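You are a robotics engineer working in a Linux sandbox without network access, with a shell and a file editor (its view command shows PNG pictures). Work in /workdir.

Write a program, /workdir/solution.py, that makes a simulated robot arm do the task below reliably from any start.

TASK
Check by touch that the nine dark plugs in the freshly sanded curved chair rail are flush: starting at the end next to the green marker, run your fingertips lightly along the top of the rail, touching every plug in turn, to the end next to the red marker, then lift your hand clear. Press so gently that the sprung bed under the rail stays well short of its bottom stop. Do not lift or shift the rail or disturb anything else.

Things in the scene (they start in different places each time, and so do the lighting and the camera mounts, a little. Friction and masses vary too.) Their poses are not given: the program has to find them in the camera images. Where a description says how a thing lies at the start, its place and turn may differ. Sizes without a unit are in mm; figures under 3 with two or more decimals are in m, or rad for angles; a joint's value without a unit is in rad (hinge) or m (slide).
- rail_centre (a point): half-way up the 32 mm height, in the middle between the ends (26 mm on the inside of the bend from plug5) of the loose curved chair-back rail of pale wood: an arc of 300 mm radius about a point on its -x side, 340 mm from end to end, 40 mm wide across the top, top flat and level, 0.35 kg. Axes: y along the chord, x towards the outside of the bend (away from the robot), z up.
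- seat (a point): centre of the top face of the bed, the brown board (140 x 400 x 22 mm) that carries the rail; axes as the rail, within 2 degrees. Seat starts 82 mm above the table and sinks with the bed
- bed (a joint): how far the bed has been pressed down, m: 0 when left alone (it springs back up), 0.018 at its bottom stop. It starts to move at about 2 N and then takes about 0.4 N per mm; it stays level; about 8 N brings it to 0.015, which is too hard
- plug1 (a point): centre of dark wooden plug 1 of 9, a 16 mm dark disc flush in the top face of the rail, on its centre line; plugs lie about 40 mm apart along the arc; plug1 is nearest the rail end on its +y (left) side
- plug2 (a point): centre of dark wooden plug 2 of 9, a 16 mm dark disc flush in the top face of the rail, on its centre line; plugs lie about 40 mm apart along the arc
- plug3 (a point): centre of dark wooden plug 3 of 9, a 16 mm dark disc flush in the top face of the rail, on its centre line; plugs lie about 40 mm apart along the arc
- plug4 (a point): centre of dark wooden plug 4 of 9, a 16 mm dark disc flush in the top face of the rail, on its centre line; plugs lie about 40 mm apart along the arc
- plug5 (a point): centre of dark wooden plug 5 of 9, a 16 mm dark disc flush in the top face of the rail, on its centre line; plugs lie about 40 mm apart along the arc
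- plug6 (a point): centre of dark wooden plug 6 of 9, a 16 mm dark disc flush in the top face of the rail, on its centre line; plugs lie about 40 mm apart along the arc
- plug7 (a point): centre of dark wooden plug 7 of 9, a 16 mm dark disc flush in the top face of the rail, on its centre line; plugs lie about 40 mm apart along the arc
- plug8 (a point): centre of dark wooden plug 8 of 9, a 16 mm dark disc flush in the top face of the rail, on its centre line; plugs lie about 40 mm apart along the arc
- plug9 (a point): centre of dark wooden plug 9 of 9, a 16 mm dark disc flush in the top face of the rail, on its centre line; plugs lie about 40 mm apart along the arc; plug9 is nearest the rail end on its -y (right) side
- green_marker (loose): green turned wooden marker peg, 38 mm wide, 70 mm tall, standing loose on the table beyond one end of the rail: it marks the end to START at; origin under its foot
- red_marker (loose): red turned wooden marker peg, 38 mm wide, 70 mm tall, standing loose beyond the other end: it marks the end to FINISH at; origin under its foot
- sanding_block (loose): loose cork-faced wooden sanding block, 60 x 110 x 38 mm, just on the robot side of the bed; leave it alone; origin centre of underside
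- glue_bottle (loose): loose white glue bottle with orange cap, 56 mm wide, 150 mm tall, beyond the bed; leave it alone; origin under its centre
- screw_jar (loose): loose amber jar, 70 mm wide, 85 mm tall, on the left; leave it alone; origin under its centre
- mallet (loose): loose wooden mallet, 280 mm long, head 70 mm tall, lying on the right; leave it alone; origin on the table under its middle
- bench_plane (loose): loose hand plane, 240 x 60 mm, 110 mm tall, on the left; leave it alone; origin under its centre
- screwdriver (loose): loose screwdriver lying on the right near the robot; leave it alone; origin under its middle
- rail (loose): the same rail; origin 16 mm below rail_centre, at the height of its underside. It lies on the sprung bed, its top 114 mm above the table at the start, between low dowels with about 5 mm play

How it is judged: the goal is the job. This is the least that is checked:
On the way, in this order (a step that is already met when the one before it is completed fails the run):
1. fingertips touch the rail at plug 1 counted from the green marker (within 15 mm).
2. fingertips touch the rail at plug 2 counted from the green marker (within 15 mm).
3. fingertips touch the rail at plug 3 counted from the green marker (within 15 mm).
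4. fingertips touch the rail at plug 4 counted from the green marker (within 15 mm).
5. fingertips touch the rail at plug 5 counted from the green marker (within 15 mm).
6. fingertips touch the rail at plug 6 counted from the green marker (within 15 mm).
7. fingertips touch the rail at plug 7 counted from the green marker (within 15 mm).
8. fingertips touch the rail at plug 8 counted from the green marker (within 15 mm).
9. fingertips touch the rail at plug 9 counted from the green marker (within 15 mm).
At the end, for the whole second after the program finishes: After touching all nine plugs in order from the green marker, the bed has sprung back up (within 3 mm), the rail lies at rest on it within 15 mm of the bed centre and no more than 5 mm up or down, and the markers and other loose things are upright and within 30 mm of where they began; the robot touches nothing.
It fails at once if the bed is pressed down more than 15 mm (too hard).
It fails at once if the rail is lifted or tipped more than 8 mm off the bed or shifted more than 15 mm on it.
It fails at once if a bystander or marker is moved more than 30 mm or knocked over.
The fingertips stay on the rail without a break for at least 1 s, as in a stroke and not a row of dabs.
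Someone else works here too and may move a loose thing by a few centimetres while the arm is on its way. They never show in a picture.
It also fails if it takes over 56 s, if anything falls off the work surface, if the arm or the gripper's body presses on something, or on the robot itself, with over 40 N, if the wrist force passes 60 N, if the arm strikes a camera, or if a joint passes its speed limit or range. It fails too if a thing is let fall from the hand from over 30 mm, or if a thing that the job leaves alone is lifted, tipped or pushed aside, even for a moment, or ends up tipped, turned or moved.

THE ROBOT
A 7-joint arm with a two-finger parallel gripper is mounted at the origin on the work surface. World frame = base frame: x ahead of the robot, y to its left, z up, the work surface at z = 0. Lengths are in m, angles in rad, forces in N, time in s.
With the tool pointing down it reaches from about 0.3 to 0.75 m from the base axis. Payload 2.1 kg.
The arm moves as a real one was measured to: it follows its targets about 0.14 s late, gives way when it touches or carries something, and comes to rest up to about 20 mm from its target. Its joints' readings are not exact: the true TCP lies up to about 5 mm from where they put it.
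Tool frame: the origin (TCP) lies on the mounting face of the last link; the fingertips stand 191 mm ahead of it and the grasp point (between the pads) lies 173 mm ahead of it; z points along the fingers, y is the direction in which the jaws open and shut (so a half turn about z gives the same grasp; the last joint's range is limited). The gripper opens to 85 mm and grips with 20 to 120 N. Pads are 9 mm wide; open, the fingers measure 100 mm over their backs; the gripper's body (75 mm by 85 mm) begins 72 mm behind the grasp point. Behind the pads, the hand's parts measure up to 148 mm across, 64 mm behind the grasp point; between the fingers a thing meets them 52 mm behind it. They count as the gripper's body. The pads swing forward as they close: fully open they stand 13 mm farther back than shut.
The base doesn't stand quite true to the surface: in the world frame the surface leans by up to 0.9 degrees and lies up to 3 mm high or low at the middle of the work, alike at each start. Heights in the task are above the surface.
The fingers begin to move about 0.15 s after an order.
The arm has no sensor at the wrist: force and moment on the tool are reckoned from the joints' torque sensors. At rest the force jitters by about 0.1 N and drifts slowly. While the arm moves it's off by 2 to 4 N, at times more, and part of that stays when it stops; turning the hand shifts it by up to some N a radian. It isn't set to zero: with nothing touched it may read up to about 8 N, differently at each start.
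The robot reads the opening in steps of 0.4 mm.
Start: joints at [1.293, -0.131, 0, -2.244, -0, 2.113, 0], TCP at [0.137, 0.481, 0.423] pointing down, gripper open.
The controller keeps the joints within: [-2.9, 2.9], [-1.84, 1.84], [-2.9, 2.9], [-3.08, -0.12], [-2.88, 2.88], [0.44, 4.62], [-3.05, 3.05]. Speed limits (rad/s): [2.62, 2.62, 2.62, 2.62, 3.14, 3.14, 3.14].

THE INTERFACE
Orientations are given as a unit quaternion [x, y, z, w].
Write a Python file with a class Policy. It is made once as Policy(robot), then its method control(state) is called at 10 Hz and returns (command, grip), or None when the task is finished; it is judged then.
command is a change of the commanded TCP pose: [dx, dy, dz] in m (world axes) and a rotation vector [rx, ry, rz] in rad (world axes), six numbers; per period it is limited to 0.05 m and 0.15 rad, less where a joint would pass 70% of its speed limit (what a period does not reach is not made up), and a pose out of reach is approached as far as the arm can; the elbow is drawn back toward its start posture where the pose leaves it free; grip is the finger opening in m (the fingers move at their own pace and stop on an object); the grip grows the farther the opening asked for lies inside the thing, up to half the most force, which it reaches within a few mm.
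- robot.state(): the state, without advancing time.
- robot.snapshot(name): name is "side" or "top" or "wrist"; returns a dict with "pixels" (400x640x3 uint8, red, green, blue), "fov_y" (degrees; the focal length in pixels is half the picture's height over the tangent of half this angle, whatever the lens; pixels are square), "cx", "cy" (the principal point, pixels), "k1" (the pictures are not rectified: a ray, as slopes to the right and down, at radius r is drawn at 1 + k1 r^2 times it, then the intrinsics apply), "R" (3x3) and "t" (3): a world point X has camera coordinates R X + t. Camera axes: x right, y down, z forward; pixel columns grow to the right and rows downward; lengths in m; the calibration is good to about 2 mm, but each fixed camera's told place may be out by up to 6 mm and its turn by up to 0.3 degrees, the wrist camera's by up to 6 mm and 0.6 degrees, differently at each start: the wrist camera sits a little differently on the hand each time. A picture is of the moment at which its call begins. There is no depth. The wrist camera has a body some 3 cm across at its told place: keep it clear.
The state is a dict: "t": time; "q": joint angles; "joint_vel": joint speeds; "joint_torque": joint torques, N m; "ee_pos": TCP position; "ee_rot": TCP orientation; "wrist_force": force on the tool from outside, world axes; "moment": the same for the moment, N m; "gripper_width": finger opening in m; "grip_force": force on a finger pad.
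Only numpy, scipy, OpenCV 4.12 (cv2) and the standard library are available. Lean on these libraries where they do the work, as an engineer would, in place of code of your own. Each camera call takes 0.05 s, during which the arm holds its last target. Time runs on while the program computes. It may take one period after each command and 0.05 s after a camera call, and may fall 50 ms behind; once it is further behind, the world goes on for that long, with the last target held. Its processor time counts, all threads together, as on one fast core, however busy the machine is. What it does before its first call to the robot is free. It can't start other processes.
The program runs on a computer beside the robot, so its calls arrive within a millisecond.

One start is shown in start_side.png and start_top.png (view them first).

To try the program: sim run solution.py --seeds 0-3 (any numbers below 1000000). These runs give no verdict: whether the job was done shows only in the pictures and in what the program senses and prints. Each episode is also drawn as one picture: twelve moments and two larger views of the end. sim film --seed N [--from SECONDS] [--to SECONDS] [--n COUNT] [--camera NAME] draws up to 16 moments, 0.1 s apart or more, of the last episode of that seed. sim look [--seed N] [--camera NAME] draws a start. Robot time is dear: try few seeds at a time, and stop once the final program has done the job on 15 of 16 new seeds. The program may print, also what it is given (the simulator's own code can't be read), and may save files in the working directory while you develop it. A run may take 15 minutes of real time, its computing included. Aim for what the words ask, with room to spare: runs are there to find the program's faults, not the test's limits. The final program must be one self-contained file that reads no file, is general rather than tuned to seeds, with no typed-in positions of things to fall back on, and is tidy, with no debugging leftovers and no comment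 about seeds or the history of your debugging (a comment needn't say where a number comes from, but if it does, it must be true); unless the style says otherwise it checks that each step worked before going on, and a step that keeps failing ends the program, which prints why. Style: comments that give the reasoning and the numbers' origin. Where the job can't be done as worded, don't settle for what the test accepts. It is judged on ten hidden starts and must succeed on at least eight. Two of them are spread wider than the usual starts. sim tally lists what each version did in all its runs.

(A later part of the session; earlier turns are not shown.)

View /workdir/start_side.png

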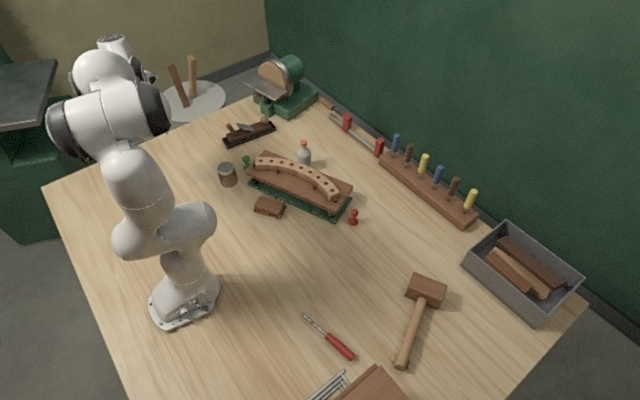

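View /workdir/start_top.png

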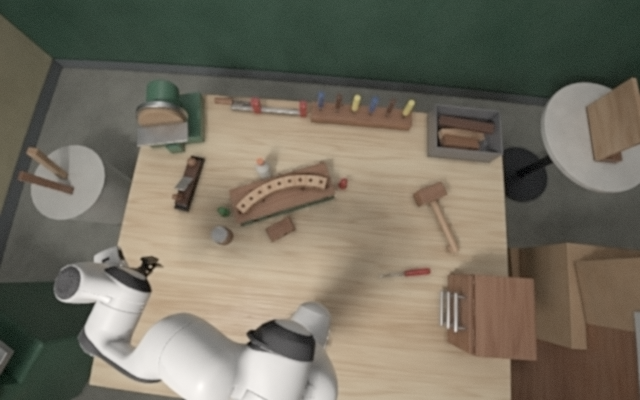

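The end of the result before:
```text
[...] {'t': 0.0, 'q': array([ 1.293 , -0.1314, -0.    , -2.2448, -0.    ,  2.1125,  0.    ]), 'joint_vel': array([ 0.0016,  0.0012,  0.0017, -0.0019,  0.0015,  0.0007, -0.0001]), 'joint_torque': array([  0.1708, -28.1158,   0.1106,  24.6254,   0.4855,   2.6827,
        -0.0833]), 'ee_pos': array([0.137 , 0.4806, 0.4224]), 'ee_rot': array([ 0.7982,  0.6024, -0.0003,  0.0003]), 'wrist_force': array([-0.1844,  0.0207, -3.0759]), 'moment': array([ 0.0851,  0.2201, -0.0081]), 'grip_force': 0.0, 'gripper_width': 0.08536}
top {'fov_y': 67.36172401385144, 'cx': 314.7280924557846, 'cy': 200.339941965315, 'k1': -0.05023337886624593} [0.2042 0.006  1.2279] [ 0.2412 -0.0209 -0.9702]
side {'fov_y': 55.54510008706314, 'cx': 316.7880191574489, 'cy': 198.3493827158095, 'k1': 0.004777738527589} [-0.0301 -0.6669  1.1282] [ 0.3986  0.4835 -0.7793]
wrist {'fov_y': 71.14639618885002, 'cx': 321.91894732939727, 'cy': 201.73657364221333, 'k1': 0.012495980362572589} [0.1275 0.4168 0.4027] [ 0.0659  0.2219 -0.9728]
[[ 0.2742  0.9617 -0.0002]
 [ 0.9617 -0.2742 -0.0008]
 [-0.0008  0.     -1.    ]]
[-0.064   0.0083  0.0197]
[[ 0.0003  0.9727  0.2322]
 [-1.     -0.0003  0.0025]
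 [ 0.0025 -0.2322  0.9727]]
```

```bash
cd /workdir; cat > vis.py <<'E'
import cv2, numpy as np
from scipy.spatial.transform import Rotation
RAIL_TOP=0.114; RADIUS=0.3; PITCH=0.04
PLUG_S=PITCH*np.arange(-4,5)
def arc(s):
    a=np.asarray(s,float)/RADIUS
    return np.stack([RADIUS*(np.cos(a)-1),RADIUS*np.sin(a),0*a],-1)
class Picture:
    def __init__(s,shot):
        s.rgb=np.ascontiguousarray(shot['pixels']); f=s.rgb.shape[0]/2/np.tan(np.radians(shot['fov_y'])/2)
        s.K=np.array([[f,0,shot['cx']],[0,f,shot['cy']],[0,0,1]]); s.dist=np.array([shot['k1'],0,0,0.])
        s.R=np.array(shot['R']);s.t=np.array(shot['t']);s.eye=-s.R.T@s.t
    def project(s,X):
        c=X@s.R.T+s.t; p=c[...,:2]/np.maximum(c[...,2:],1e-3)
        p=p*(1+s.dist[0]*(p**2).sum(-1,keepdims=True))
        return p*s.K[0,0]+s.K[:2,2]
    def sample(s,X):
        return cv2.remap(s.rgb,s.project(X).astype(np.float32),None,cv2.INTER_LINEAR)
def find_rail(pic):
    cell=0.003
    X,Y=np.meshgrid(np.arange(.2,.9,cell),np.arange(-.6,.6,cell),indexing='ij')
    G=np.stack([X,Y,0*X+RAIL_TOP],-1)
    g=np.log(pic.sample(G)[...,1].astype(np.float32)+10)
    d=cv2.GaussianBlur(g,None,.012/cell)-cv2.GaussianBlur(g,None,.003/cell)
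    d=np.pad(d,70);H,W=g.shape;best=[]
    for yaw in np.radians(np.arange(-60,61,2)):
        R=Rotation.from_euler('z',yaw)
        o=np.rint(R.apply(arc(PITCH*np.arange(-4,4.1,.5)))[:,:2]/cell).astype(int)+70
        v=np.array([d[i:i+H,j:j+W] for i,j in o])
        c=np.concatenate([v[:-1:2]-v[1::2],v[2::2]-v[1::2]])
        sc=c.mean(0)-c.std(0);k=np.unravel_index(sc.argmax(),sc.shape)
        best.append((sc[k],G[k],yaw,sc))
    b=max(best,key=lambda b:b[0]);M=np.max([x[3] for x in best],0)
    dd=np.linalg.norm(G-b[1],axis=-1)
    return b[:3],M[dd>.02].max(),M[dd>.2].max()
E
python3 -c "
from vis import *
import pickle,glob,time
W=[];M=[]
for f in sorted(glob.glob('d/s_*')):
  o=pickle.load(open(f,'rb'));W.append(o['wrist']['pixels'][200:,:,::-1]);row=[]
  for n in('top','side'):
    t=time.time();p=Picture(o[n]);r=find_rail(p);print(f,n,r,time.time()-t)
    _,c,yaw=r[0]
    X,Y=np.meshgrid(np.arange(.13,-.17,-.001),np.arange(.32,-.32,-.001),indexing='ij')
    G=np.stack([X,Y,0*X-.075],-1)@Rotation.from_euler('z',yaw).as_matrix().T+c
    row.append(p.sample(G)[...,::-1])
  M.append(np.hstack(row))
cv2.imwrite('m.png',np.vstack([np.hstack(W[i:i+2]) for i in(0,2,4)]));cv2.imwrite('m2.png',np.vstack(M))
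"
```

View /workdir/m.png

View /workdir/m2.png

```text
d/s_84172382.pkl top ((np.float32(0.34204358), array([ 0.53 , -0.036,  0.114]), np.float64(-0.3490658503988659)), np.float32(0.31454948), np.float32(0.059514567)) 0.16731762886047363
d/s_84172382.pkl side ((np.float32(0.43748823), array([0.545, 0.006, 0.114]), np.float64(-0.20943951023931956)), np.float32(0.42936325), np.float32(0.12146045)) 0.1357898712158203
d/s_87477818.pkl top ((np.float32(0.33237612), array([4.55000000e-01, 5.55111512e-16, 1.14000000e-01]), np.float64(-0.06981317007977318)), np.float32(0.32622218), np.float32(0.06597627)) 0.15579986572265625
d/s_87477818.pkl side ((np.float32(0.36121306), array([ 0.455, -0.003,  0.114]), np.float64(-0.06981317007977318)), np.float32(0.34770846), np.float32(0.09656237)) 0.15259218215942383
d/s_88046687.pkl top ((np.float32(0.3436343), array([0.677, 0.045, 0.114]), np.float64(-0.17453292519943295)), np.float32(0.34271583), np.float32(0.09141154)) 0.15297627449035645
d/s_88046687.pkl side ((np.float32(0.47656465), array([0.668, 0.012, 0.114]), np.float64(-0.3141592653589793)), np.float32(0.4636012), np.float32(0.11866966)) 0.1584148406982422
d/s_90346926.pkl top ((np.float32(0.29951692), array([ 0.536, -0.072,  0.114]), np.float64(-0.3490658503988659)), np.float32(0.25621206), np.float32(0.05510751)) 0.1797640323638916
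d/s_90346926.pkl side ((np.float32(0.42083418), array([ 0.533, -0.078,  0.114]), np.float64(-0.3490658503988659)), np.float32(0.3823878), np.float32(0.06419921)) 0.14979100227355957
d/s_93237241.pkl top ((np.float32(0.2996272), array([ 0.683, -0.135,  0.114]), np.float64(-0.10471975511965978)), np.float32(0.25611705), np.float32(0.043403827)) 0.15278100967407227
d/s_93237241.pkl side ((np.float32(0.5327247), array([ 0.689, -0.129,  0.114]), np.float64(-0.10471975511965978)), np.float32(0.48251706), np.float32(0.097360924)) 0.14907622337341309
d/s_93318303.pkl top ((np.float32(0.32005063), array([0.563, 0.183, 0.114]), np.float64(0.4886921905584123)), np.float32(0.31683183), np.float32(0.05060067)) 0.15511679649353027
d/s_93318303.pkl side ((np.float32(0.49063954), array([0.593, 0.096, 0.114]), np.float64(0.20943951023931956)), np.float32(0.4768394), np.float32(0.110177055)) 0.16306686401367188
```

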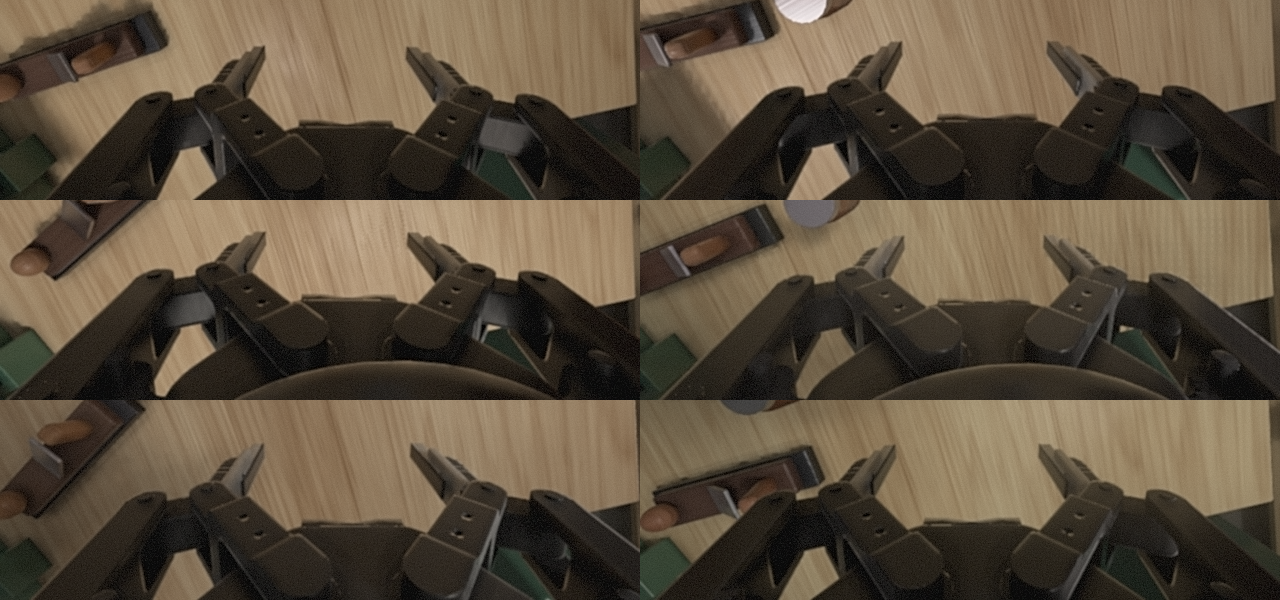

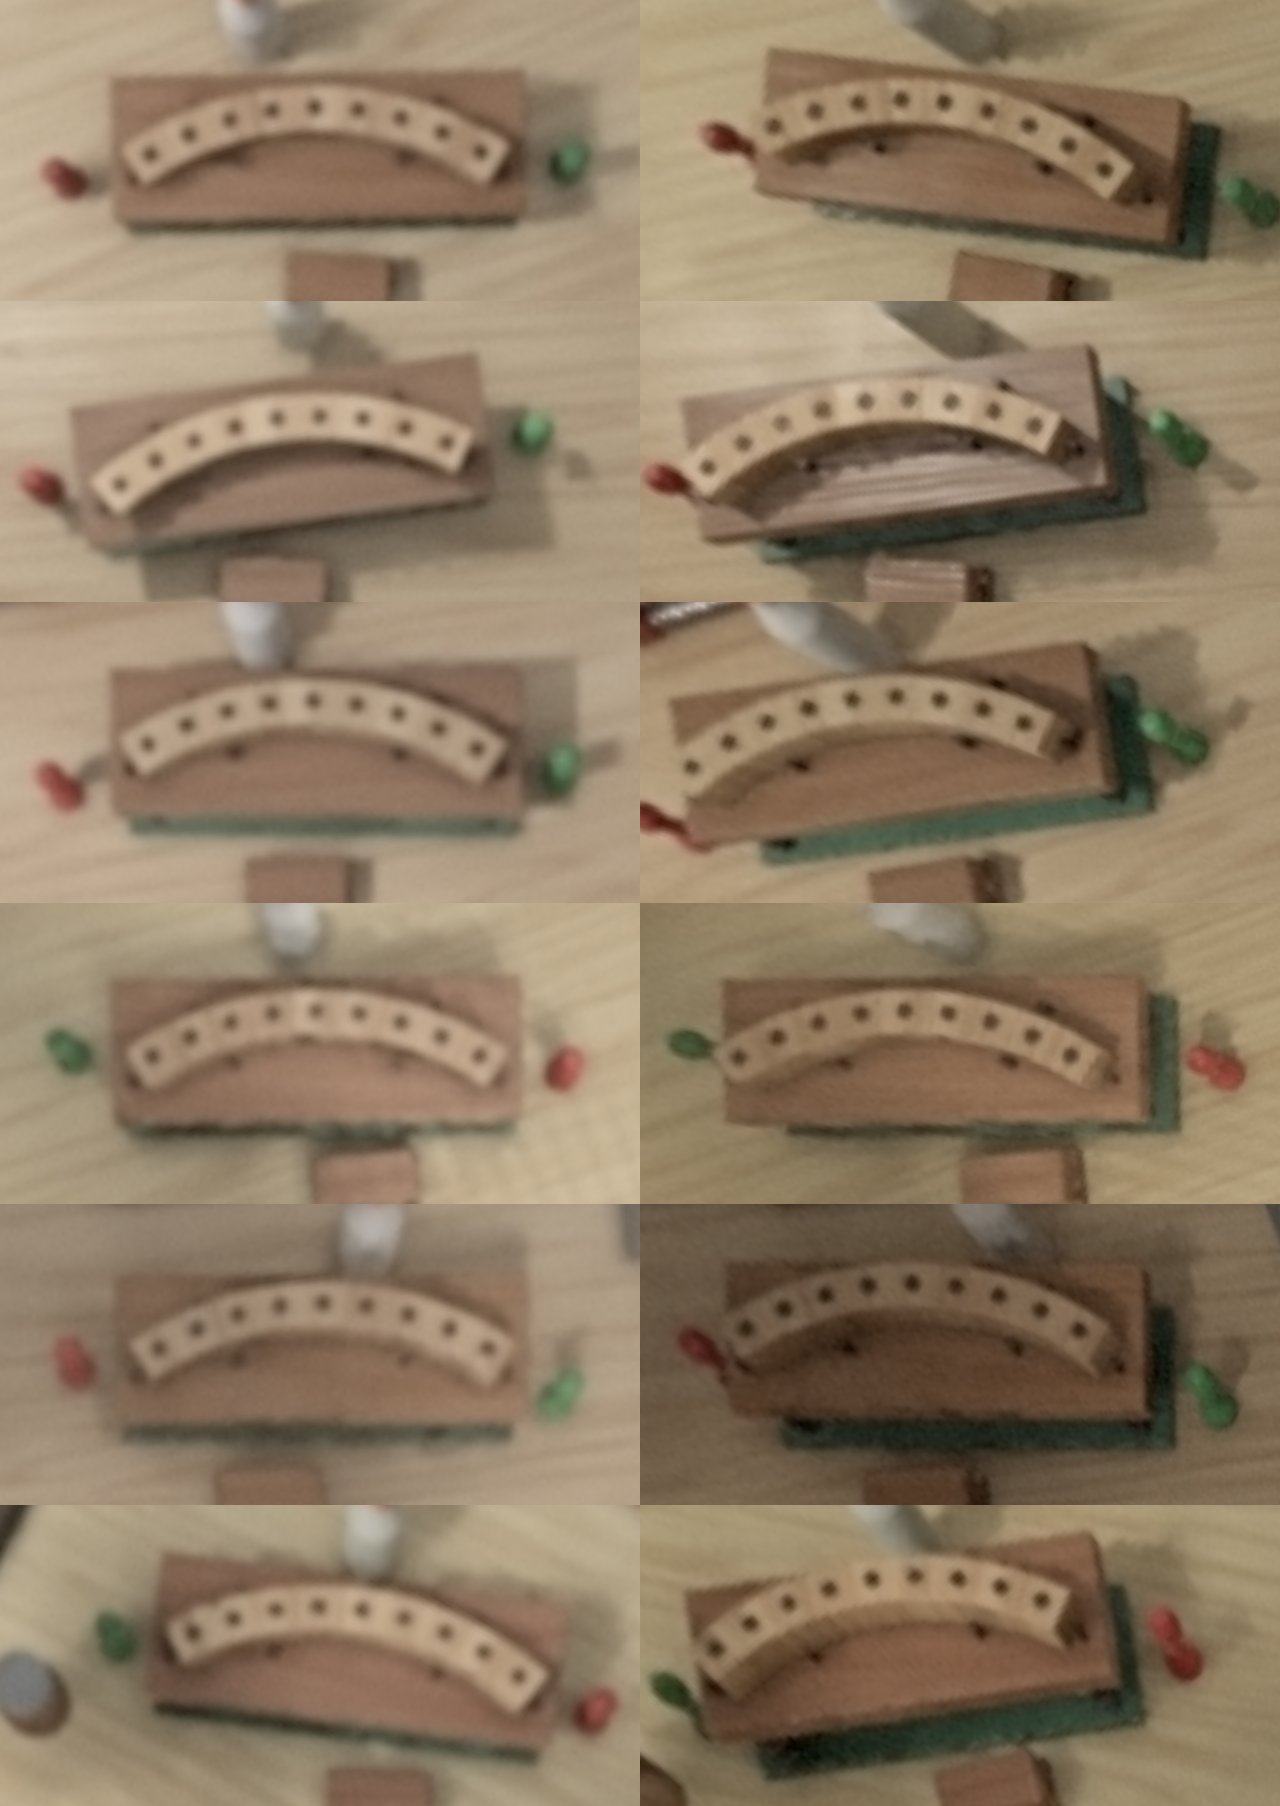

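```bash
cd /workdir; python3 - <<'E'
s=open('vis.py').read()
s=s[:s.index('def find_rail')]+'''
def find_rail(pic):
    cell=0.003
    X,Y=np.meshgrid(np.arange(.2,.9,cell),np.arange(-.6,.6,cell),indexing='ij')
    G=np.stack([X,Y,0*X+RAIL_TOP],-1)
    g=np.log(cv2.GaussianBlur(pic.sample(G)[...,1].astype(np.float32),None,.7)+10)
    r=np.hypot(*np.mgrid[-5:6,-5:6])*cell
    ring=(abs(r-.014)<cell/2).astype(np.uint8)
    d=np.clip((cv2.erode(g,ring)-g)/.3,0,1)
    d=cv2.GaussianBlur(cv2.dilate(d,np.ones((3,3))),None,1)
    d=np.pad(d,70);H,W=g.shape;best=[]
    for yaw in np.radians(np.arange(-60,61,1.5)):
        R=Rotation.from_euler('z',yaw)
        o=np.rint(R.apply(arc(PLUG_S))[:,:2]/cell).astype(int)+70
        sc=sum(d[i:i+H,j:j+W] for i,j in o);k=np.unravel_index(sc.argmax(),sc.shape)
        best.append((sc[k],G[k],yaw,sc))
    b=max(best,key=lambda b:b[0]);M=np.max([x[3] for x in best],0)
    dd=np.linalg.norm(G-b[1],axis=-1)
    return b[:3],M[dd>.02].max(),M[dd>.3].max()
'''
open('vis.py','w').write(s)
open('probe.py','w').write(s+'''
import pickle
TIP=np.array([0,0,.191])
def down(y): return Rotation.from_euler('xz',[np.pi,y])
class Policy:
    def __init__(s,r): s.r=r;s.g=s.run();s.log=[];s.pics=[]
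    def control(s,st):
        s.st=st;s.rot=Rotation.from_quat(st['ee_rot']);s.tip=st['ee_pos']+s.rot.apply(TIP)
        c=next(s.g,None)
        if c is None: pickle.dump((s.log,s.pics),open(f'/workdir/d/p_{s.k}.pkl','wb'))
        return c
    def step(s,p,R,ki,ph):
        t=s.st['t'];s.h.append((t,p,R))
        _,p0,R0=s.h[max(0,len(s.h)-3)]
        s.ip+=ki*(p0-s.tip);s.ir+=ki*(R0*s.rot.inv()).as_rotvec()
        cR=Rotation.from_rotvec(s.ir)*R;cp=p+s.ip-cR.apply(TIP)
        d=np.r_[cp-s.cp,(cR*s.cR.inv()).as_rotvec()];s.cp,s.cR=cp,cR;s.p,s.R=p,R
        s.log.append(dict(s.st,ph=ph,ref=p,tip=s.tip,ip=s.ip.copy(),ir=s.ir.copy(),er=(R*s.rot.inv()).as_rotvec()))
        return d,0.
    def move(s,p,R,T,ki,ph):
        p0,R0=s.p,s.R;n=int(T*10)
        for i in range(1,n+1):
            u=(1-np.cos(np.pi*i/n))/2
            yield s.step(p0+u*(p-p0),Rotation.from_rotvec(u*(R*R0.inv()).as_rotvec())*R0,ki,ph)
    def snap(s,ph,n='wrist'):
        st=s.r.state();s.pics.append((ph,st,s.r.snapshot(n)))
    def run(s):
        s.snap('start');s.snap('top','top');s.k=int(s.pics[-1][2]['pixels'].sum())
        (_,c,yaw),_,_=find_rail(Picture(s.pics[-1][2]));print(s.k,c,yaw)
        s.cp,s.cR,s.p,s.R=s.st['ee_pos'],s.rot,s.tip,s.rot;s.h=[];s.ip=np.zeros(3);s.ir=np.zeros(3)
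        Z=Rotation.from_euler('z',yaw);R=down(yaw)
        yield from s.move(c+Z.apply([0,0,.1]),R,3,0,'go')
        yield from s.move(s.p,R,.6,0,'rest')
        yield from s.move(s.p,R,1.2,.25,'settle');s.snap('survey')
        P=lambda u,h:c+Z.apply(arc(u))+[0,0,h]
        yield from s.move(P(.16,.025),R,2,.25,'toend')
        yield from s.move(s.p,R,.6,.25,'settle')
        for i,u in enumerate(np.linspace(.16,-.16,60)):
            s.snap('fly')
            yield s.step(P(u,.025),R,.25,'fly')
        yield from s.move(s.p,R,.6,.25,'settle')
        for h in np.arange(.025,-.0051,-.001):
            s.snap('down');yield s.step(P(-.16,h),R,.25,'down')
        for i,u in enumerate(np.linspace(-.16,.16,100)):
            s.snap('stroke');yield s.step(P(u,h),R,.25,'stroke')
        yield from s.move(s.p+[0,0,.06],R,1.5,.25,'up');s.snap('end')
''')
E
python3 -c "
from vis import *
import pickle,glob,time
for f in sorted(glob.glob('d/s_*')):
  o=pickle.load(open(f,'rb'))
  for n in('top','side'):
    t=time.time();p=Picture(o[n]);r=find_rail(p);print(n,*r[0],*r[1:],time.time()-t)
"
```

```text
top 8.607228 [ 0.53  -0.036  0.114] -0.34033920413889424 8.104859 1.7619027 0.10593295097351074
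side 8.734923 [ 0.533 -0.033  0.114] -0.34033920413889424 8.2696705 2.0100195 0.031021833419799805
top 8.5604515 [0.455 0.039 0.114] 0.05235987755982989 7.69227 1.7622677 0.038454532623291016
side 8.6373205 [0.455 0.036 0.114] 0.05235987755982989 8.213301 2.0654736 0.037401437759399414
top 8.506206 [0.677 0.042 0.114] -0.1832595714594046 8.056622 1.3574017 0.038004398345947266
side 8.722399 [0.677 0.051 0.114] -0.1832595714594046 7.9427586 2.1129704 0.036377668380737305
top 8.321493 [ 0.536 -0.072  0.114] -0.34033920413889424 7.5071406 1.5218368 0.03705286979675293
side 8.678321 [ 0.533 -0.078  0.114] -0.34033920413889424 8.160348 1.324785 0.03946280479431152
top 8.392061 [ 0.683 -0.135  0.114] -0.10471975511965978 7.5066705 1.285731 0.04217839241027832
side 8.813421 [ 0.689 -0.129  0.114] -0.10471975511965978 8.240179 1.8451699 0.040606021881103516
top 8.435658 [0.578 0.147 0.114] 0.34033920413889424 7.6911697 1.6145862 0.04134559631347656
side 8.673571 [0.584 0.135 0.114] 0.3665191429188092 8.182308 1.7389725 0.04091310501098633
```

```bash
cd /workdir; sim run probe.py --seeds 3; python3 -c "
import pickle,glob,numpy as np,cv2
np.set_printoptions(precision=1,suppress=True,linewidth=200,sign=' ',floatmode='fixed')
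L,P=pickle.load(open(glob.glob('d/p_*')[0],'rb'))
for l in L[20::2]: print('%.2f'%l['t'],l['ph'],'z %.1f'%(l['tip'][2]*1e3),'e',(l['tip']-l['ref'])*1e3,'ip',l['ip']*1e3,'er',l['er']*1e3,'F',l['wrist_force'])
I=[p[2]['pixels'][...,::-1] for p in P];I=[I[i] for i in(2,3,30,62,93,120,150,192)]
cv2.imwrite('m.png',np.vstack([np.hstack(I[i:i+2]) for i in range(0,8,2)]))
"
```

View /workdir/m.png

```text
seed 3: stopped at 38.35 s: the program stopped with an error, or used up its computing time (38.35 s)
  peaks (forces smoothed over 0.04 s; joint_speed as a share of its limit): {'wrist_N': 5.85, 'joint_speed': 0.19}; upsets: ['screw_jar was moved 25 mm at 0.7 s']
  printed:
    Traceback (most recent call last):
      File "/workdir/probe.py", line 47, in control
        if c is None: pickle.dump((s.log,s.pics),open(f'/workdir/d/p_{s.k}.pkl','wb'))
                      ~~~~~~~~~~~^^^^^^^^^^^^^^^^^^^^^^^^^^^^^^^^^^^^^^^^^^^^^^^^^^^^^
    OSError: [Errno 27] File too large
    87476501 [0.455 0.039 0.114] 0.05235987755982989
seed 3 drawn, picture: /workdir/pics/film_7_3.png
1 run
Traceback (most recent call last):
  File "<string>", line 4, in <module>
    L,P=pickle.load(open(glob.glob('d/p_*')[0],'rb'))
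        ~~~~~~~~~~~^^^^^^^^^^^^^^^^^^^^^^^^^^^^^^^^^^
_pickle.UnpicklingError: pickle data was truncated
```

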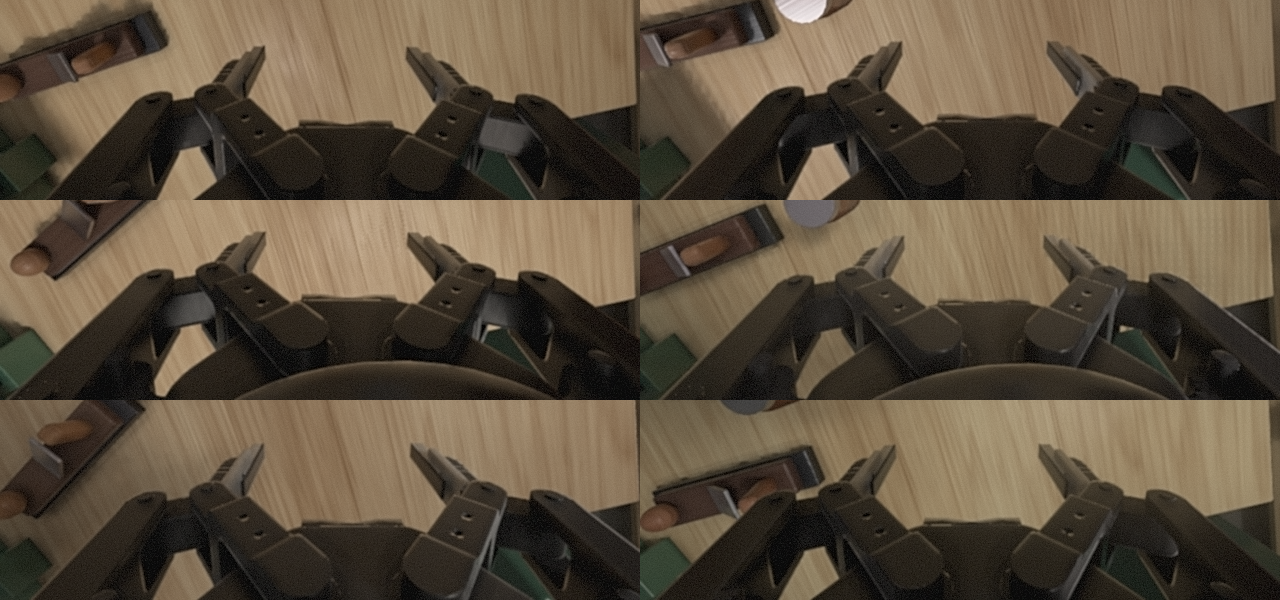

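```bash
cd /workdir; ls -la d/p_*; python3 -c "
import pickle,glob,numpy as np,cv2
np.set_printoptions(precision=1,suppress=True,linewidth=200,sign=' ',floatmode='fixed')
u=pickle._Unpickler(open(glob.glob('d/p_*')[0],'rb'))
try:u.load()
except Exception as e:print(e)
ls=[v for v in u.memo.values() if isinstance(v,list) and len(v)>100];L=ls[0]
P=[v for v in u.memo.values() if isinstance(v,tuple) and len(v)==3 and isinstance(v[2],dict)]
print(len(L),len(P));pickle.dump((L,P),open('d/rec.pkl','wb'))
for l in L[20::2]: print('%.2f'%l['t'],l['ph'],'z %.1f'%(l['tip'][2]*1e3),'e',(l['tip']-l['ref'])*1e3,'ip',l['ip']*1e3,'er',l['er']*1e3,'F',l['wrist_force'])
I=[p[2]['pixels'][...,::-1] for p in P];I=[I[min(i,len(I)-1)] for i in(2,3,18,32,62,150)]
cv2.imwrite('m.png',np.vstack([np.hstack(I[i:i+2]) for i in range(0,6,2)]))
"
```

View /workdir/m.png

```text
-rw-r--r-- 1 agent agent 67108864 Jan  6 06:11 d/p_87476501.pkl

286 86
2.10 go z 216.8 e [-34.2  49.2  -0.8] ip [ 0.0  0.0  0.0] er [  -5.6  -23.0 -151.7] F [ 0.9 -1.1 -1.8]
2.30 go z 216.5 e [-36.2  42.4   0.3] ip [ 0.0  0.0  0.0] er [ -19.3  -14.3 -134.0] F [-0.0 -0.9  0.7]
2.50 go z 217.2 e [-34.1  34.6   2.0] ip [ 0.0  0.0  0.0] er [ -25.3   -5.5 -111.1] F [ 1.5 -1.3 -0.9]
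2.70 go z 216.0 e [-26.8  24.0   1.6] ip [ 0.0  0.0  0.0] er [-16.0  -1.4 -86.9] F [-0.3 -1.7 -1.8]
2.90 go z 213.9 e [-17.6  11.2  -0.1] ip [ 0.0  0.0  0.0] er [ -1.1  -1.5 -60.5] F [ 2.4 -2.6  1.2]
3.10 rest z 212.3 e [-9.0 -1.4 -1.7] ip [ 0.0  0.0  0.0] er [  7.9  -3.3 -31.0] F [ 2.3 -2.0 -0.4]
3.30 rest z 212.0 e [-6.1 -4.5 -2.0] ip [ 0.0  0.0  0.0] er [  9.9  -4.5 -18.2] F [ 2.2 -2.4 -0.1]
3.50 rest z 212.5 e [-6.1 -3.1 -1.5] ip [ 0.0  0.0  0.0] er [ 10.9  -3.7 -16.0] F [ 2.0 -2.6 -0.2]
3.70 settle z 213.1 e [-6.1 -2.9 -0.9] ip [ 1.5  0.7  0.2] er [ 11.8  -2.9 -12.1] F [ 1.2 -2.6 -0.5]
3.90 settle z 213.1 e [-5.8 -2.4 -0.9] ip [ 4.5  2.1  0.7] er [ 9.7 -2.8 -5.6] F [ 1.1 -2.2 -0.4]
4.10 settle z 213.5 e [-3.6 -1.1 -0.5] ip [ 6.7  2.8  1.0] er [ 5.6 -1.2  2.5] F [ 0.5 -1.5  0.4]
4.30 settle z 213.7 e [-1.1 -0.3 -0.3] ip [ 7.5  3.0  1.2] er [ 3.8 -0.6  8.5] F [ 0.7 -1.3  0.5]
4.50 settle z 213.6 e [ 0.3  0.1 -0.4] ip [ 7.5  3.0  1.3] er [ 2.6 -1.0  7.6] F [-0.3 -1.8  0.9]
4.70 settle z 213.7 e [ 0.6 -0.1 -0.3] ip [ 7.2  3.0  1.5] er [ 1.4 -1.1  4.2] F [-0.5 -1.4  1.1]
4.90 toend z 214.0 e [ 0.9 -1.1  0.4] ip [ 6.9  3.1  1.6] er [ 0.8 -0.7  1.5] F [-0.8 -1.1  1.1]
5.15 toend z 214.3 e [ 3.3 -7.6  4.3] ip [ 6.5  3.2  1.4] er [ 0.4 -0.2  0.4] F [-0.2 -1.5  0.6]
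5.35 toend z 213.4 e [  7.8 -15.5  10.3] ip [ 5.3  3.9  0.0] er [-1.0 -0.3 -6.2] F [ 0.7 -1.1  0.1]
5.55 toend z 207.3 e [ 11.8 -21.2  13.8] ip [ 2.7  4.9 -2.2] er [ -3.3  -0.8 -20.4] F [ 2.6 -1.5  0.3]
5.75 toend z 195.4 e [ 11.9 -25.3  13.0] ip [ 0.2  6.3 -3.4] er [ -1.0  -1.5 -16.5] F [ 3.5 -1.6  1.4]
5.95 toend z 182.6 e [ 10.2 -27.3  12.0] ip [-1.3  8.1 -3.7] er [ 1.6 -0.3 -7.0] F [ 2.5 -1.9 -1.2]
6.15 toend z 170.8 e [  8.0 -24.8  11.4] ip [-1.8  9.6 -3.8] er [ 1.5  1.9 -1.6] F [ 1.6  0.5  1.2]
6.35 toend z 159.9 e [  5.8 -19.5   9.9] ip [-1.6 10.1 -4.0] er [ 0.9  3.1 -0.2] F [ 1.8 -0.5  0.5]
6.55 toend z 149.8 e [  3.9 -13.3   6.7] ip [-1.3  9.9 -4.0] er [ 0.7  2.5  0.1] F [ 1.0 -0.2  1.9]
6.75 toend z 141.9 e [ 2.1 -6.4  2.4] ip [-1.1  9.6 -3.5] er [ 0.7  0.7 -0.0] F [ 1.6  0.1  2.4]
6.95 settle z 137.3 e [-0.0  0.2 -1.7] ip [-1.0  9.0 -2.5] er [ 0.8 -0.8 -0.0] F [ 0.0 -0.5  0.8]
7.15 settle z 136.5 e [-0.5  1.5 -2.5] ip [-0.7  8.3 -1.3] er [ 0.8 -1.1  0.0] F [ 0.2 -1.6  1.4]
7.35 settle z 136.6 e [-0.5  1.5 -2.4] ip [-0.4  7.5 -0.1] er [ 0.8 -1.1  0.0] F [ 0.1 -1.5  1.4]
7.55 fly z 136.5 e [-0.5  1.5 -2.5] ip [-0.2  6.8  1.1] er [ 0.8 -1.1  0.0] F [ 0.2 -1.5  1.3]
7.85 fly z 136.5 e [-5.9  9.7 -2.5] ip [-0.0  6.3  2.4] er [ 0.5 -1.3  2.6] F [ 0.2 -1.0  1.4]
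8.15 fly z 136.6 e [-8.1 11.9 -2.4] ip [ 1.0  5.2  3.5] er [-2.1 -2.2 21.1] F [ 0.3 -1.1  0.4]
8.45 fly z 137.8 e [-8.2 13.3 -1.2] ip [ 2.6  3.5  4.4] er [-6.2 -0.9 20.1] F [ 0.3 -1.8 -0.2]
8.75 fly z 139.5 e [-7.1 14.4  0.5] ip [ 3.8  1.2  4.3] er [-10.6   2.0  10.6] F [ 0.3  0.7 -0.8]
9.05 fly z 140.7 e [-6.0 13.7  1.7] ip [ 4.7 -0.8  3.6] er [-13.5   4.2   6.2] F [ 1.0  0.7 -1.2]
9.35 fly z 141.4 e [-5.4 13.3  2.4] ip [ 5.3 -2.5  2.5] er [-15.6   5.7   5.0] F [-0.5  0.2 -0.4]
9.65 fly z 140.7 e [-4.5 13.0  1.7] ip [ 5.8 -4.0  1.5] er [-12.9   5.7   3.7] F [ 0.7 -0.2 -0.2]
9.95 fly z 139.2 e [-2.9 12.0  0.2] ip [ 5.8 -5.0  1.2] er [-6.6  4.8  1.7] F [ 1.2 -0.3  1.5]
10.25 fly z 138.5 e [-1.9 11.5 -0.5] ip [ 5.2 -5.6  1.4] er [-2.9  4.0  0.5] F [ 1.0 -1.3  0.3]
10.55 fly z 138.8 e [-1.7 11.2 -0.2] ip [ 4.8 -6.0  1.5] er [-1.0  2.4  0.1] F [ 0.0 -0.2 -0.1]
10.85 fly z 139.0 e [-1.6 11.1 -0.0] ip [ 4.4 -6.2  1.5] er [-0.2  1.5 -0.1] F [ 0.6 -0.3  0.3]
11.15 fly z 139.0 e [-1.4 11.1 -0.0] ip [ 4.2 -6.4  1.5] er [ 0.1  1.0 -0.1] F [ 1.5 -1.1  0.1]
11.45 fly z 139.0 e [-1.1 11.1 -0.0] ip [ 4.0 -6.6  1.6] er [ 0.2  0.7 -0.1] F [ 0.5 -0.1 -1.1]
11.75 fly z 138.9 e [-0.7 11.1 -0.1] ip [ 3.8 -6.8  1.6] er [ 0.3  0.6 -0.1] F [ 0.2 -0.5 -1.4]
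12.05 fly z 138.9 e [-0.1 11.1 -0.1] ip [ 3.6 -6.9  1.7] er [ 0.4  0.5 -0.1] F [ 0.5 -0.3 -1.0]
12.35 fly z 138.8 e [ 0.6 11.1 -0.2] ip [ 3.2 -7.1  1.7] er [ 0.6  0.2 -0.1] F [ 1.4 -0.6 -0.9]
12.65 fly z 138.8 e [ 1.3 11.1 -0.2] ip [ 2.6 -7.2  1.8] er [ 0.7 -0.1 -0.1] F [ 1.3 -0.4 -1.5]
12.95 fly z 138.7 e [ 2.2 11.0 -0.3] ip [ 1.8 -7.3  2.0] er [ 0.9 -0.5  0.0] F [ 1.0 -0.1 -1.3]
13.25 fly z 138.6 e [ 3.2 10.9 -0.4] ip [ 0.7 -7.3  2.1] er [ 1.2 -1.1 -0.0] F [ 0.6 -0.6 -0.9]
13.55 fly z 138.6 e [ 4.2 10.6 -0.4] ip [-0.6 -7.3  2.3] er [ 1.5 -1.8  0.0] F [ 1.4  0.7 -1.0]
13.85 fly z 138.5 e [ 5.4 10.3 -0.5] ip [-2.4 -7.1  2.6] er [ 1.7 -2.6  0.1] F [ 1.3 -0.2 -0.1]
14.15 fly z 137.9 e [ 6.1 10.0 -1.1] ip [-4.4 -6.8  3.0] er [ 2.0 -4.3  0.2] F [ 0.6  1.2  0.1]
14.45 fly z 136.1 e [ 5.5  9.7 -2.9] ip [-6.1 -6.4  4.2] er [ 2.0 -8.7  0.2] F [ 1.4 -0.6 -0.7]
14.75 fly z 135.5 e [ 5.1  9.5 -3.5] ip [-7.3 -5.9  6.0] er [  1.5 -10.5   0.2] F [-0.9  0.8 -1.1]
15.05 fly z 137.7 e [ 4.2  9.7 -1.3] ip [-8.0 -5.5  6.9] er [ 0.5 -6.5 -0.0] F [-1.2 -1.2 -1.1]
15.35 fly z 139.3 e [  3.2  10.0   0.3] ip [-8.0 -5.4  7.0] er [-0.5 -3.7 -0.1] F [ 0.6 -0.9  0.2]
15.65 fly z 139.4 e [  3.0  10.0   0.4] ip [-7.6 -5.3  6.7] er [-1.0 -3.8 -0.1] F [ 2.1 -0.8  0.6]
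15.95 fly z 139.3 e [ 3.3  9.9  0.3] ip [-7.1 -5.3  6.6] er [-1.2 -4.5 -0.1] F [ 3.3 -1.7  1.6]
16.25 fly z 139.3 e [ 3.8  9.7  0.3] ip [-6.6 -5.2  6.5] er [-1.4 -4.8 -0.0] F [ 1.7 -1.7  1.5]
16.55 settle z 139.3 e [ 1.7  4.8  0.3] ip [-6.2 -5.2  6.3] er [-1.6 -4.5 -0.0] F [ 1.0 -1.6  0.3]
16.75 settle z 139.3 e [-0.7 -0.8  0.3] ip [-6.1 -5.3  6.2] er [-1.5 -2.1  0.6] F [-0.2 -1.9 -0.2]
16.95 settle z 139.1 e [-1.3 -2.4  0.1] ip [-5.5 -4.2  6.1] er [-1.3 -0.1  0.9] F [-0.7 -1.2 -0.2]
17.15 down z 139.1 e [-1.0 -1.9  0.1] ip [-4.9 -3.2  6.0] er [ 0.1  0.5 -1.0] F [-0.0 -1.1  0.2]
17.45 down z 139.2 e [-0.6 -0.8  2.2] ip [-4.6 -2.7  5.9] er [ 2.4  0.4 -4.6] F [ 0.0 -0.6  0.6]
17.75 down z 138.4 e [-1.0 -0.9  3.4] ip [-4.2 -2.3  5.3] er [ 4.1  1.3 -4.9] F [ 0.4 -0.4  0.8]
18.05 down z 137.1 e [-1.6 -0.9  4.1] ip [-3.5 -1.8  4.4] er [ 5.6  2.2 -4.9] F [ 0.5 -0.6  0.8]
18.35 down z 135.9 e [-2.2 -0.9  4.9] ip [-2.4 -1.3  3.0] er [ 6.9  3.1 -5.0] F [ 1.8 -1.1  1.5]
18.65 down z 134.8 e [-2.8 -0.9  5.8] ip [-1.1 -0.9  1.2] er [ 8.1  4.2 -5.1] F [ 2.2 -1.4  0.9]
18.95 down z 133.0 e [-2.9 -1.1  6.0] ip [ 0.4 -0.4 -0.9] er [ 9.2  4.3 -5.1] F [ 2.2 -1.1  0.8]
19.25 down z 128.3 e [-2.6 -1.2  3.3] ip [ 1.7  0.3 -1.9] er [ 8.9  1.3 -3.8] F [ 1.2 -1.5  1.5]
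19.55 down z 124.4 e [-2.1 -0.3  1.4] ip [ 2.8  0.5 -1.8] er [ 5.0 -0.3  0.8] F [ 1.3 -2.2  1.4]
19.85 down z 122.3 e [-1.6  0.3  1.3] ip [ 3.7  0.4 -1.4] er [ 2.5 -0.1  3.7] F [ 1.7 -1.9  1.6]
20.15 down z 120.7 e [-1.2  0.3  1.7] ip [ 4.3  0.3 -1.2] er [ 0.9  0.3  2.6] F [ 1.3 -1.3  1.8]
20.45 down z 118.8 e [-0.8  0.2  1.8] ip [ 4.7  0.2 -1.1] er [ 0.3  0.3  1.2] F [ 0.4 -1.0  1.3]
20.75 down z 116.9 e [-0.4  0.1  1.9] ip [ 5.0  0.1 -1.1] er [ 0.1  0.1  0.4] F [ 0.5 -1.2  1.6]
21.05 down z 115.0 e [-0.0  0.0  2.0] ip [ 5.1  0.1 -1.1] er [ 0.0 -0.1  0.0] F [ 1.1 -1.0  1.2]
21.35 down z 113.2 e [ 0.4 -0.1  2.2] ip [ 4.9  0.1 -1.1] er [ 0.0 -0.2 -0.1] F [ 0.9 -1.3  1.6]
21.65 down z 111.3 e [ 0.7 -0.2  2.3] ip [ 4.6  0.2 -1.2] er [-0.1 -0.4 -0.0] F [ 1.1 -1.8  1.4]
21.95 stroke z 111.0 e [-0.8 -3.1  2.0] ip [ 4.3  0.3 -2.0] er [-0.2 -0.4 -0.1] F [ 0.5 -1.4  3.6]
22.25 stroke z 111.0 e [-2.7 -8.3  2.0] ip [ 4.0  1.0 -3.0] er [ 0.8  1.7 -2.0] F [ 0.5 -3.1  3.5]
22.55 stroke z 110.7 e [-2.7 -9.9  1.7] ip [ 4.0  3.0 -3.9] er [  1.8   6.2 -11.3] F [ 0.6 -3.4  3.9]
22.85 stroke z 109.8 e [ -4.0 -10.6   0.8] ip [ 4.5  5.2 -4.4] er [  1.2   5.7 -17.7] F [ 1.0 -3.5  3.6]
23.15 stroke z 109.3 e [ -4.7 -10.2   0.3] ip [ 5.6  7.4 -4.6] er [  2.3   4.5 -10.2] F [ 1.6 -3.4  3.7]
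23.45 stroke z 109.0 e [ -3.8 -10.1   0.0] ip [ 6.4  9.5 -4.6] er [ 3.1  4.3 -2.8] F [ 1.9 -3.9  2.9]
23.75 stroke z 108.9 e [-2.0 -9.2 -0.1] ip [ 6.5 11.2 -4.6] er [ 2.7  5.0  0.3] F [ 1.1 -3.2  3.1]
24.05 stroke z 108.7 e [-0.9 -7.9 -0.3] ip [ 6.0 12.3 -4.5] er [ 2.0  5.4  0.6] F [ 1.0 -3.8  4.3]
24.35 stroke z 108.8 e [-0.5 -7.3 -0.2] ip [ 5.3 12.9 -4.4] er [ 1.5  6.0  0.5] F [-0.4 -2.5  4.1]
24.65 stroke z 108.8 e [-0.1 -7.0 -0.2] ip [ 4.5 13.3 -4.3] er [ 1.2  6.5  0.4] F [ 0.5 -3.4  3.6]
24.95 stroke z 108.7 e [ 0.0 -6.9 -0.3] ip [ 3.6 13.7 -4.1] er [ 1.0  6.6  0.3] F [ 0.1 -3.5  3.1]
25.25 stroke z 108.8 e [-0.0 -6.4 -0.2] ip [ 2.8 13.8 -4.0] er [ 0.2  4.6  0.1] F [ 0.4 -2.0  3.0]
25.55 stroke z 108.9 e [-0.3 -6.2 -0.1] ip [ 2.2 13.8 -4.0] er [-0.2  2.5 -0.1] F [ 0.4 -2.9  2.6]
25.85 stroke z 108.9 e [-0.6 -6.4 -0.1] ip [ 1.9 13.8 -3.9] er [-0.3  1.2  0.0] F [ 1.2 -4.3  3.3]
26.15 stroke z 108.9 e [-0.8 -6.5 -0.1] ip [ 1.6 13.9 -3.9] er [-0.3  0.4  0.0] F [ 1.4 -2.8  2.4]
26.45 stroke z 109.0 e [-0.8 -6.6 -0.0] ip [ 1.5 13.9 -3.8] er [-0.3  0.2  0.1] F [ 0.8 -3.0  2.6]
26.75 stroke z 109.0 e [-0.7 -6.6  0.0] ip [ 1.4 14.1 -3.8] er [-0.2  0.2  0.1] F [ 1.2 -3.8  2.2]
27.05 stroke z 109.1 e [-0.5 -6.7  0.1] ip [ 1.3 14.2 -3.9] er [-0.3  0.4  0.0] F [ 1.7 -4.2  3.0]
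27.35 stroke z 109.1 e [-0.2 -6.7  0.1] ip [ 1.1 14.3 -3.9] er [-0.2  0.6  0.0] F [ 0.9 -5.6  2.5]
27.65 stroke z 109.1 e [ 0.0 -6.7  0.1] ip [ 0.9 14.4 -4.0] er [-0.3  0.8  0.1] F [ 0.5 -5.9  1.4]
27.95 stroke z 109.1 e [ 0.2 -6.7  0.1] ip [ 0.6 14.6 -4.1] er [-0.3  0.9  0.1] F [ 0.5 -7.3  2.5]
28.25 stroke z 109.1 e [ 0.4 -6.6  0.1] ip [ 0.3 14.6 -4.1] er [-0.4  1.0  0.1] F [ 0.7 -7.1  2.2]
28.55 stroke z 109.1 e [ 0.6 -6.6  0.1] ip [ 0.0 14.7 -4.2] er [-0.4  0.9  0.1] F [ 1.6 -5.7  2.4]
28.85 stroke z 109.1 e [ 0.7 -6.6  0.1] ip [-0.3 14.8 -4.3] er [-0.4  0.9  0.0] F [ 2.1 -4.7  2.3]
29.15 stroke z 109.1 e [ 0.8 -6.6  0.1] ip [-0.6 14.9 -4.3] er [-0.5  0.9  0.0] F [ 1.8 -3.9  2.6]
29.45 stroke z 109.1 e [ 0.9 -6.5  0.1] ip [-0.9 14.9 -4.4] er [-0.5  0.8  0.0] F [ 2.1 -3.9  3.5]
29.75 stroke z 109.1 e [ 1.0 -6.5  0.1] ip [-1.1 14.9 -4.4] er [-0.5  0.8  0.1] F [ 3.1 -3.8  3.9]
30.05 stroke z 109.1 e [ 1.2 -6.5  0.1] ip [-1.4 15.0 -4.4] er [-0.5  0.7  0.1] F [ 3.2 -3.6  5.1]
30.35 stroke z 109.0 e [ 1.3 -6.5  0.0] ip [-1.7 15.0 -4.5] er [-0.6  0.7  0.1] F [ 3.0 -4.7  4.1]
30.65 stroke z 109.1 e [ 1.4 -6.4  0.1] ip [-1.9 15.0 -4.5] er [-0.6  0.7  0.1] F [ 2.2 -4.6  3.3]
30.95 stroke z 109.1 e [ 1.6 -6.4  0.1] ip [-2.2 15.0 -4.5] er [-0.6  0.7  0.0] F [ 2.1 -4.1  4.7]
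31.25 stroke z 109.0 e [ 1.7 -6.4  0.0] ip [-2.4 15.0 -4.6] er [-0.6  0.6  0.1] F [ 2.4 -4.6  4.1]
31.55 stroke z 109.0 e [ 1.9 -6.3  0.0] ip [-2.7 15.0 -4.6] er [-0.6  0.5  0.1] F [ 2.4 -3.7  3.4]
31.85 stroke z 109.0 e [ 2.1 -6.2  0.0] ip [-3.1 15.0 -4.6] er [-0.7  0.3 -0.1] F [ 2.0 -5.3  4.2]
32.15 stroke z 109.0 e [ 2.4 -6.1  0.0] ip [-3.4 14.9 -4.6] er [-0.7  0.2  0.0] F [ 2.8 -4.3  3.2]
32.45 stroke z 109.0 e [ 2.7 -6.1 -0.0] ip [-3.9 14.9 -4.6] er [-0.7  0.0  0.1] F [ 1.5 -4.8  2.9]
32.75 stroke z 109.0 e [ 3.1 -5.9 -0.0] ip [-4.5 14.7 -4.6] er [-0.7 -0.1  0.1] F [ 1.2 -4.7  4.0]
33.05 stroke z 109.0 e [ 3.4 -5.7 -0.0] ip [-5.2 14.6 -4.6] er [-0.8 -0.4 -0.0] F [ 2.5 -4.0  4.3]
33.35 stroke z 109.0 e [ 3.9 -5.6 -0.0] ip [-6.0 14.3 -4.6] er [-0.7 -0.6 -0.0] F [ 2.6 -4.2  4.1]
33.65 stroke z 108.9 e [ 4.3 -5.4 -0.1] ip [-7.0 14.0 -4.5] er [-0.8 -0.9 -0.0] F [ 1.8 -4.4  3.1]
33.95 stroke z 108.9 e [ 4.8 -5.1 -0.1] ip [-8.1 13.6 -4.5] er [-0.8 -1.2 -0.1] F [ 2.5 -4.0  2.6]
34.25 stroke z 108.9 e [ 5.3 -4.8 -0.1] ip [-9.5 13.0 -4.4] er [-0.7 -1.5 -0.1] F [ 3.3 -3.3  2.9]
34.55 stroke z 108.6 e [ 5.6 -4.7 -0.4] ip [-10.9  12.4  -4.3] er [-0.5 -2.3 -0.1] F [ 4.1 -3.3  2.9]
34.85 stroke z 108.0 e [ 5.5 -5.0 -1.0] ip [-12.3  12.0  -3.8] er [ 0.0 -3.8  0.2] F [ 4.5 -3.5  2.9]
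35.15 stroke z 107.2 e [ 5.4 -5.2 -1.8] ip [-13.6  11.7  -3.0] er [ 0.8 -5.5  0.4] F [ 4.0 -4.3  3.4]
35.45 stroke z 106.6 e [ 5.3 -5.3 -2.4] ip [-14.7  11.4  -1.9] er [ 1.5 -7.1  0.5] F [ 3.2 -5.0  4.7]
35.75 stroke z 106.9 e [ 4.5 -4.7 -2.1] ip [-15.5  11.1  -0.8] er [ 1.7 -6.9 -0.0] F [ 4.9 -5.7  4.7]
36.05 stroke z 107.9 e [ 3.0 -3.9 -1.1] ip [-15.6  10.3  -0.1] er [ 1.0 -5.8 -0.6] F [ 4.5 -4.3  3.2]
36.35 stroke z 108.4 e [ 2.1 -4.3 -0.6] ip [-15.0   9.6   0.2] er [ 1.1 -5.4 -0.6] F [ 2.8 -3.5  3.5]
36.65 stroke z 108.6 e [ 2.0 -5.0 -0.4] ip [-14.3   9.3   0.4] er [ 1.6 -5.4 -0.2] F [ 3.0 -3.6  3.7]
36.90 up z 108.6 e [-0.9 -0.9 -3.0] ip [-13.7   9.5   0.6] er [ 1.8 -4.9 -0.0] F [ 2.6 -4.2  3.4]
37.10 up z 109.6 e [-2.0  1.3 -9.3] ip [-12.7   9.1   1.3] er [ 1.2 -2.9 -0.8] F [ 3.0 -3.4  2.9]
37.30 up z 113.0 e [ -2.1   3.4 -16.7] ip [-11.7   7.7   3.7] er [-2.6  2.5 -1.4] F [ 2.6 -1.0  1.2]
37.50 up z 120.2 e [ -4.6   5.1 -22.0] ip [-9.7  5.2  8.2] er [-3.3  2.4 -2.8] F [ 3.2 -0.3  0.3]
37.70 up z 135.4 e [ -5.2   2.1 -18.6] ip [-7.0  3.7 12.1] er [-1.4  1.9  2.1] F [ 1.6 -2.1 -1.3]
37.90 up z 153.9 e [-2.8  0.1 -9.3] ip [-5.3  3.4 13.0] er [-2.2  4.1  8.6] F [ 0.3 -0.2 -0.4]
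38.10 up z 166.5 e [-1.1  0.1 -1.8] ip [-4.6  3.4 11.6] er [-2.8  4.4 10.5] F [ 0.2 -0.7  0.2]
```

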